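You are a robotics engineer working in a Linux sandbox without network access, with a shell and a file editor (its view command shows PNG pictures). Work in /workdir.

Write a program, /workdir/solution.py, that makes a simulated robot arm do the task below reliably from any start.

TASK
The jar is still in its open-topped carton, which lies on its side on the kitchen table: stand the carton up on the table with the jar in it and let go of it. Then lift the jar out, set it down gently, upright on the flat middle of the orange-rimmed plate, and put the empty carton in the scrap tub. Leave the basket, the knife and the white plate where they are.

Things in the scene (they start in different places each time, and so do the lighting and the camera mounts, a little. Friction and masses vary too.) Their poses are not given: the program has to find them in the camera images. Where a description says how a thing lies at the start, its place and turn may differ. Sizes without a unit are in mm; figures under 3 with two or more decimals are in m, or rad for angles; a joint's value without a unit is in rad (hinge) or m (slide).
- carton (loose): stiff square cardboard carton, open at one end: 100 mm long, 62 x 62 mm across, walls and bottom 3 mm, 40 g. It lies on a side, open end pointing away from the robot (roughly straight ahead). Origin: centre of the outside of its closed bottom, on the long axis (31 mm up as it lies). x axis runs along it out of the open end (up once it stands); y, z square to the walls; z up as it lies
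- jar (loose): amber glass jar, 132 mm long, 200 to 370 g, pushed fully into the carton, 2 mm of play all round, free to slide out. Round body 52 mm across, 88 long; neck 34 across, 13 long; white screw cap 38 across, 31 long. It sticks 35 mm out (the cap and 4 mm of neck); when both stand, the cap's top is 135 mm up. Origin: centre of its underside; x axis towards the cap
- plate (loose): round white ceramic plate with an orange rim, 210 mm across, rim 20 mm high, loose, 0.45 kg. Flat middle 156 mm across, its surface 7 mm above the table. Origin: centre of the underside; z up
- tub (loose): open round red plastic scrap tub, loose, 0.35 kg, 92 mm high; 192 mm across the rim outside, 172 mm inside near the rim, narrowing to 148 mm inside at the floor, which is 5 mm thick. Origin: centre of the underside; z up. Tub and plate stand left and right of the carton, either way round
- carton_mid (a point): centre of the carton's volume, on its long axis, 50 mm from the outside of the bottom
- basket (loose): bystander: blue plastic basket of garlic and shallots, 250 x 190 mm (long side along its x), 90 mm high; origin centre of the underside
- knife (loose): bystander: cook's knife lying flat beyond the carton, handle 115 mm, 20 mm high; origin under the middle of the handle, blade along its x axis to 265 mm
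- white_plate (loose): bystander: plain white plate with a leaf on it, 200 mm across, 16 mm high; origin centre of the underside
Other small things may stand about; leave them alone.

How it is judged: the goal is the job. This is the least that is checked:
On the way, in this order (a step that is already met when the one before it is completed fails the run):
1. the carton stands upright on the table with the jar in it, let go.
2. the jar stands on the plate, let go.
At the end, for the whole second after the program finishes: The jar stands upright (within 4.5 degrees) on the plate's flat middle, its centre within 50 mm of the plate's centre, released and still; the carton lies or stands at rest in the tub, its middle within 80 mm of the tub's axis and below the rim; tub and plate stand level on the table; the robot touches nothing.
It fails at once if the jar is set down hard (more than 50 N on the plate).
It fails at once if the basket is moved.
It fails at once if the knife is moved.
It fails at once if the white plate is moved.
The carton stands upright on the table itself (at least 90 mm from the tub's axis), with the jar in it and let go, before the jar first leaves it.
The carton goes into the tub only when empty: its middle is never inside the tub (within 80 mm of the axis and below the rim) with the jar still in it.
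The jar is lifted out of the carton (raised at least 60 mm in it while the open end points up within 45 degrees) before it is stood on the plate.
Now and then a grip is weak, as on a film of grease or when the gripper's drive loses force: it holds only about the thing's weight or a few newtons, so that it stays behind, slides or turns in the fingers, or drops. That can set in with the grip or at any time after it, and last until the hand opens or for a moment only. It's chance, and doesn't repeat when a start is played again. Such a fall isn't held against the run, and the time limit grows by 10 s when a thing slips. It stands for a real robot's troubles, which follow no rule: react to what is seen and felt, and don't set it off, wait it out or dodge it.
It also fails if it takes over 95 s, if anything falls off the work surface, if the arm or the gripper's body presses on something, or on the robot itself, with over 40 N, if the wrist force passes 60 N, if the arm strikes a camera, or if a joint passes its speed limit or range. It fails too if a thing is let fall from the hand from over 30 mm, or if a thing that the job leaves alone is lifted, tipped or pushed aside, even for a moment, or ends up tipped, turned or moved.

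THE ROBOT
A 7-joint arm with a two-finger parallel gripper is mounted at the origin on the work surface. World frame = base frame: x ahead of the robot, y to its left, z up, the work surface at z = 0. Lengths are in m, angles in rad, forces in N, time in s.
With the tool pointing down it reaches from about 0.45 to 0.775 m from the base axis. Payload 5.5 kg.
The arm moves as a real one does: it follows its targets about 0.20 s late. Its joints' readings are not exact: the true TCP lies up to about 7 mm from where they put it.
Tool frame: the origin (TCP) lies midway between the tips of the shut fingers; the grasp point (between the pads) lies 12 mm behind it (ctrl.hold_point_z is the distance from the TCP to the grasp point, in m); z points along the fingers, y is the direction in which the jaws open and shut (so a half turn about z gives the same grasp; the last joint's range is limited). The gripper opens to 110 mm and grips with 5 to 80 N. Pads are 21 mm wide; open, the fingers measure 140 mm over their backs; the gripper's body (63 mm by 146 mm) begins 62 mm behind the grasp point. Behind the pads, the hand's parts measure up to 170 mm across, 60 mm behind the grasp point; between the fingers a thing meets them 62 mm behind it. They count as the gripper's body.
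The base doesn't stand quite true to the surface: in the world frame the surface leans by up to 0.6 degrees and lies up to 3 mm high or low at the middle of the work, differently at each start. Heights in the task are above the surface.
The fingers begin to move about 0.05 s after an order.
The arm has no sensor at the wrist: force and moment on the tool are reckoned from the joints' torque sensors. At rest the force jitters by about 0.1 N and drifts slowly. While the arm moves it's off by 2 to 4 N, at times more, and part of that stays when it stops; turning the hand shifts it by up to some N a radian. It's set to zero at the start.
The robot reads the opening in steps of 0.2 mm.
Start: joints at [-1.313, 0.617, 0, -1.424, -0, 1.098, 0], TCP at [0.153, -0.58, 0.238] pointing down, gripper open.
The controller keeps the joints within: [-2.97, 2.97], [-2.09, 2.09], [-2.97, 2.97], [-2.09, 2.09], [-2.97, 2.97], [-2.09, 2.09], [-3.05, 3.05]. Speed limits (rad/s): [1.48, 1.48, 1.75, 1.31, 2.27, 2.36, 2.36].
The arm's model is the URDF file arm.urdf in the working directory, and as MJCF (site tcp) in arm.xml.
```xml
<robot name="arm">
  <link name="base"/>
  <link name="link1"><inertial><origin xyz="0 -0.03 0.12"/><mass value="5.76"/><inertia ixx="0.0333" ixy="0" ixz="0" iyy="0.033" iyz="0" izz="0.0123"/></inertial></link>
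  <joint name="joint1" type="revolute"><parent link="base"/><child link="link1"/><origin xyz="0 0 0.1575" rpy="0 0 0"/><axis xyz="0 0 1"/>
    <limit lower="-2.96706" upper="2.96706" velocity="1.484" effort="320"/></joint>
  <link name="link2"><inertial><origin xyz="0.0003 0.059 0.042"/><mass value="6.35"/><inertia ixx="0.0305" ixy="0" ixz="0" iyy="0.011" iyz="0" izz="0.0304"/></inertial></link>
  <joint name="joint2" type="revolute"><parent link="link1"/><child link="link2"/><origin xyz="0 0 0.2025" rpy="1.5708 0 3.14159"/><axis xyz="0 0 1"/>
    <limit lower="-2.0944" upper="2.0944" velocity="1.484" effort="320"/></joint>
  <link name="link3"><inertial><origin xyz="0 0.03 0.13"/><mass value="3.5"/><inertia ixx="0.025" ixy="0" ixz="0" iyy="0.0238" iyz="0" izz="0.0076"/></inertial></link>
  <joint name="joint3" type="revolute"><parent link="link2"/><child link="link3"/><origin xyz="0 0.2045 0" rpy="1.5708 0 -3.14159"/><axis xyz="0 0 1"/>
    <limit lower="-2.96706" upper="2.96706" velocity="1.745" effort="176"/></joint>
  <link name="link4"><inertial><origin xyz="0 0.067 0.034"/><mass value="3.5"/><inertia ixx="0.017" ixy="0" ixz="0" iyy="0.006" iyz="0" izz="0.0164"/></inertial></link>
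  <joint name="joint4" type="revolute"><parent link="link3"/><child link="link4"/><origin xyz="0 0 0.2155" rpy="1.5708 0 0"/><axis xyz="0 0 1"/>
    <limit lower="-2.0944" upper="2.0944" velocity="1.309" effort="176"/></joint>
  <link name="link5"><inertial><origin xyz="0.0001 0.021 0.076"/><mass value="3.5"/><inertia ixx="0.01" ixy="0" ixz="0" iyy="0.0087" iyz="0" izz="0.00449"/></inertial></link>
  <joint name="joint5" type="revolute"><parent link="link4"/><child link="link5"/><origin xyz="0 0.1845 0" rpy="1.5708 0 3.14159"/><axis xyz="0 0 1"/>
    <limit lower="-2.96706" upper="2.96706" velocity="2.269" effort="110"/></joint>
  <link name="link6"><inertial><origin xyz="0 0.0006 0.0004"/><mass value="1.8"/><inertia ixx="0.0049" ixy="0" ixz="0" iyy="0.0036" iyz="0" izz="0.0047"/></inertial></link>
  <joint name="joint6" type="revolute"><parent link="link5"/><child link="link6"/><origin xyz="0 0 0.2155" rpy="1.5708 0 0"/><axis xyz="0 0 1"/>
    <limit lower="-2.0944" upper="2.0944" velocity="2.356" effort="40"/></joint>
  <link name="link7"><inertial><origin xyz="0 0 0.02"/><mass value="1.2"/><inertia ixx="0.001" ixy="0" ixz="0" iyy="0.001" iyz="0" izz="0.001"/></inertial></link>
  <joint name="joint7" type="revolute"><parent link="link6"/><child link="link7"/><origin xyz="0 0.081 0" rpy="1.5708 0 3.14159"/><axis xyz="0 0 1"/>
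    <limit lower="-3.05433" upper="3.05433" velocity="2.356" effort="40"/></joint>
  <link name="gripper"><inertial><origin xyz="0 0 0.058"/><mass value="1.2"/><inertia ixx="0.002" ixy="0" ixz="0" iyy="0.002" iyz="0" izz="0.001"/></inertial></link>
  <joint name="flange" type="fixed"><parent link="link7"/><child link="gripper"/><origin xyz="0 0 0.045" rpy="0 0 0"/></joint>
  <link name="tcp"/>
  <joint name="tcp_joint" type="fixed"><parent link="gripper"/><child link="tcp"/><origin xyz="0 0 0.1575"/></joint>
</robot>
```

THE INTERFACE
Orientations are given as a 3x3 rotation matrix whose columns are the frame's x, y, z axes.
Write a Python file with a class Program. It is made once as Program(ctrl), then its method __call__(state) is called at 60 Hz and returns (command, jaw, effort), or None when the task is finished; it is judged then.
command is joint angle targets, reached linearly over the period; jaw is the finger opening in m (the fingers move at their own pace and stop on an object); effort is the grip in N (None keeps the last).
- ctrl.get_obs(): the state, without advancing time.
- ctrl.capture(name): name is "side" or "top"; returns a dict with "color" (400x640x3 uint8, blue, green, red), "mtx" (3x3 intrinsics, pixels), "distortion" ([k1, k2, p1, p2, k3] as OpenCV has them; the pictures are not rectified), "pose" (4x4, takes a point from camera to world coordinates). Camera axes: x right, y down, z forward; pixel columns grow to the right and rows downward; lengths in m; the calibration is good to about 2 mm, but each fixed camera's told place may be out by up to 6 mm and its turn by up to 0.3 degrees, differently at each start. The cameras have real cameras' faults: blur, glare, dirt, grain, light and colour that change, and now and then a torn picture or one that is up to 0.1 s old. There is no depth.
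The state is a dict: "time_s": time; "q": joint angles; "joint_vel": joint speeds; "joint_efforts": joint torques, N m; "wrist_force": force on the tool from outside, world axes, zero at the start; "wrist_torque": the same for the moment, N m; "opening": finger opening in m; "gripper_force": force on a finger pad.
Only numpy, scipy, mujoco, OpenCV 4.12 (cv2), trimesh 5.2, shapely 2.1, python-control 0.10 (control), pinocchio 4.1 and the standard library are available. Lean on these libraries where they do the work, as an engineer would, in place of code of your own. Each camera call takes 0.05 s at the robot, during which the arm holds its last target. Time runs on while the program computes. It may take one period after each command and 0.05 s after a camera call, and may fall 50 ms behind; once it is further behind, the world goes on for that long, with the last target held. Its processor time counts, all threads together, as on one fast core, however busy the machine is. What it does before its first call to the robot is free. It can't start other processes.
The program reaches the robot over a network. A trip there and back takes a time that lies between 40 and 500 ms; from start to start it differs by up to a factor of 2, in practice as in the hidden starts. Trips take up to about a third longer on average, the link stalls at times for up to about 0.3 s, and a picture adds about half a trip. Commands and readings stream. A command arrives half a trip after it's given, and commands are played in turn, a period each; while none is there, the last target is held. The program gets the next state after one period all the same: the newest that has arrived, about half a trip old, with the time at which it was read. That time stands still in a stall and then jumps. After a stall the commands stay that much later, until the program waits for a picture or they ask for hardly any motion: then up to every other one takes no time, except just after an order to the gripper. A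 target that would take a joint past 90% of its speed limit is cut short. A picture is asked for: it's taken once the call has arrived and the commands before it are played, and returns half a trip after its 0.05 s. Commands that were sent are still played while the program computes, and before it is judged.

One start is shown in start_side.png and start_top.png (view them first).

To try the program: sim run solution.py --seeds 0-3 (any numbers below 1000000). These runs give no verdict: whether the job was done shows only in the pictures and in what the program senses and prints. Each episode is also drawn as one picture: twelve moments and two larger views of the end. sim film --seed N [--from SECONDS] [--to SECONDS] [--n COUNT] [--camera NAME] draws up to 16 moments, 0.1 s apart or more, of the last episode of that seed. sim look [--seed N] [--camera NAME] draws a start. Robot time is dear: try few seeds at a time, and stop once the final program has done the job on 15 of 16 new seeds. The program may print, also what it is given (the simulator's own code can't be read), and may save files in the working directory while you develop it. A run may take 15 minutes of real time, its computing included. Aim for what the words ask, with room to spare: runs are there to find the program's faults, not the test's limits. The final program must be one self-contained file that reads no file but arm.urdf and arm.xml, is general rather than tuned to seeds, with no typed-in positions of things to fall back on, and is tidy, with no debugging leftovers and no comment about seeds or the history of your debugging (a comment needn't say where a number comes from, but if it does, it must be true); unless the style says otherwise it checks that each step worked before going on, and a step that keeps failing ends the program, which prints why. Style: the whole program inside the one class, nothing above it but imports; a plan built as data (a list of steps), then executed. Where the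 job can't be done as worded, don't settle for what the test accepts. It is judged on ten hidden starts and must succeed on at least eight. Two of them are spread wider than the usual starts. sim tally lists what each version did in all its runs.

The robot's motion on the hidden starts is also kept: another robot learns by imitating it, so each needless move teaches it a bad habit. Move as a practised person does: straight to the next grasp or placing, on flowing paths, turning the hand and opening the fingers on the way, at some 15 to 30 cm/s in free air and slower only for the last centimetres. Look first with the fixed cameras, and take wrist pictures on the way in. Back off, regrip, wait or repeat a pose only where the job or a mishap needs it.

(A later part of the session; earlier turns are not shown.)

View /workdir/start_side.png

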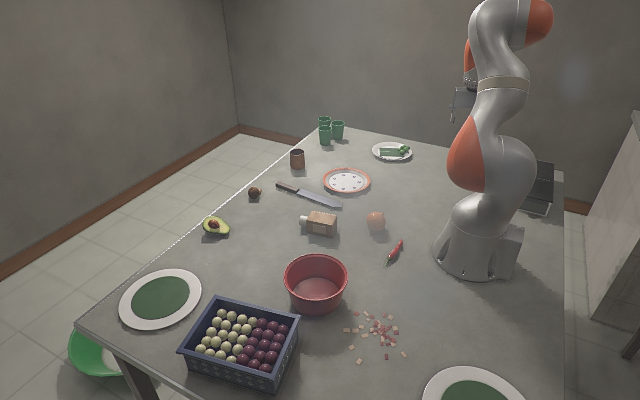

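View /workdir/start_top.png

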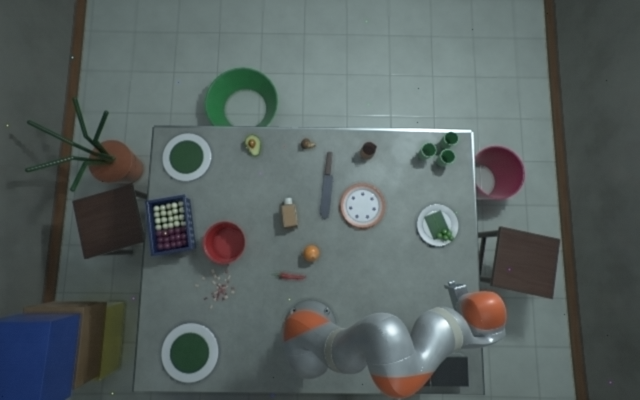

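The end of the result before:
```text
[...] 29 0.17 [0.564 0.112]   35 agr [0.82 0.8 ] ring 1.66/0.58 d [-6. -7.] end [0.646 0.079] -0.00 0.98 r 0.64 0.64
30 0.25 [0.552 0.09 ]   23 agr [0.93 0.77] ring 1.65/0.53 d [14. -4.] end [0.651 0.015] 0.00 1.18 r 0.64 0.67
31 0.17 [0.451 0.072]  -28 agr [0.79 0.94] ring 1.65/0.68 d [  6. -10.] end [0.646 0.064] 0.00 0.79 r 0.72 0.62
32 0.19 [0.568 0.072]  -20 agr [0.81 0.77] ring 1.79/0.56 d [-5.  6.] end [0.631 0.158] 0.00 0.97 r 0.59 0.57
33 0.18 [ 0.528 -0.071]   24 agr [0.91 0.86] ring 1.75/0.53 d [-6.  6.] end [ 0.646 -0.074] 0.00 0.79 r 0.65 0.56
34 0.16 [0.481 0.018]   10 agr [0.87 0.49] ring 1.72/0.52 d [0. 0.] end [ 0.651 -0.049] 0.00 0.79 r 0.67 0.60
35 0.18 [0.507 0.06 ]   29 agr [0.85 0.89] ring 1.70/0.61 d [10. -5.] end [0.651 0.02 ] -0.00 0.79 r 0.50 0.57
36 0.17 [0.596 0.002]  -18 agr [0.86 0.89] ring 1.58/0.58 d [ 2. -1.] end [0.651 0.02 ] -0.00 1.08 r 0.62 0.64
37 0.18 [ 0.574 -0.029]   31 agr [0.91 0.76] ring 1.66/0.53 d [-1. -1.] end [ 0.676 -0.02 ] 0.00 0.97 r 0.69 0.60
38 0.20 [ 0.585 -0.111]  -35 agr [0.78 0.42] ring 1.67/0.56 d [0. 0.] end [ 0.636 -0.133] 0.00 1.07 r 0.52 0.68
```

View /tmp/s0.png

View /tmp/s1.png

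View /tmp/c.png

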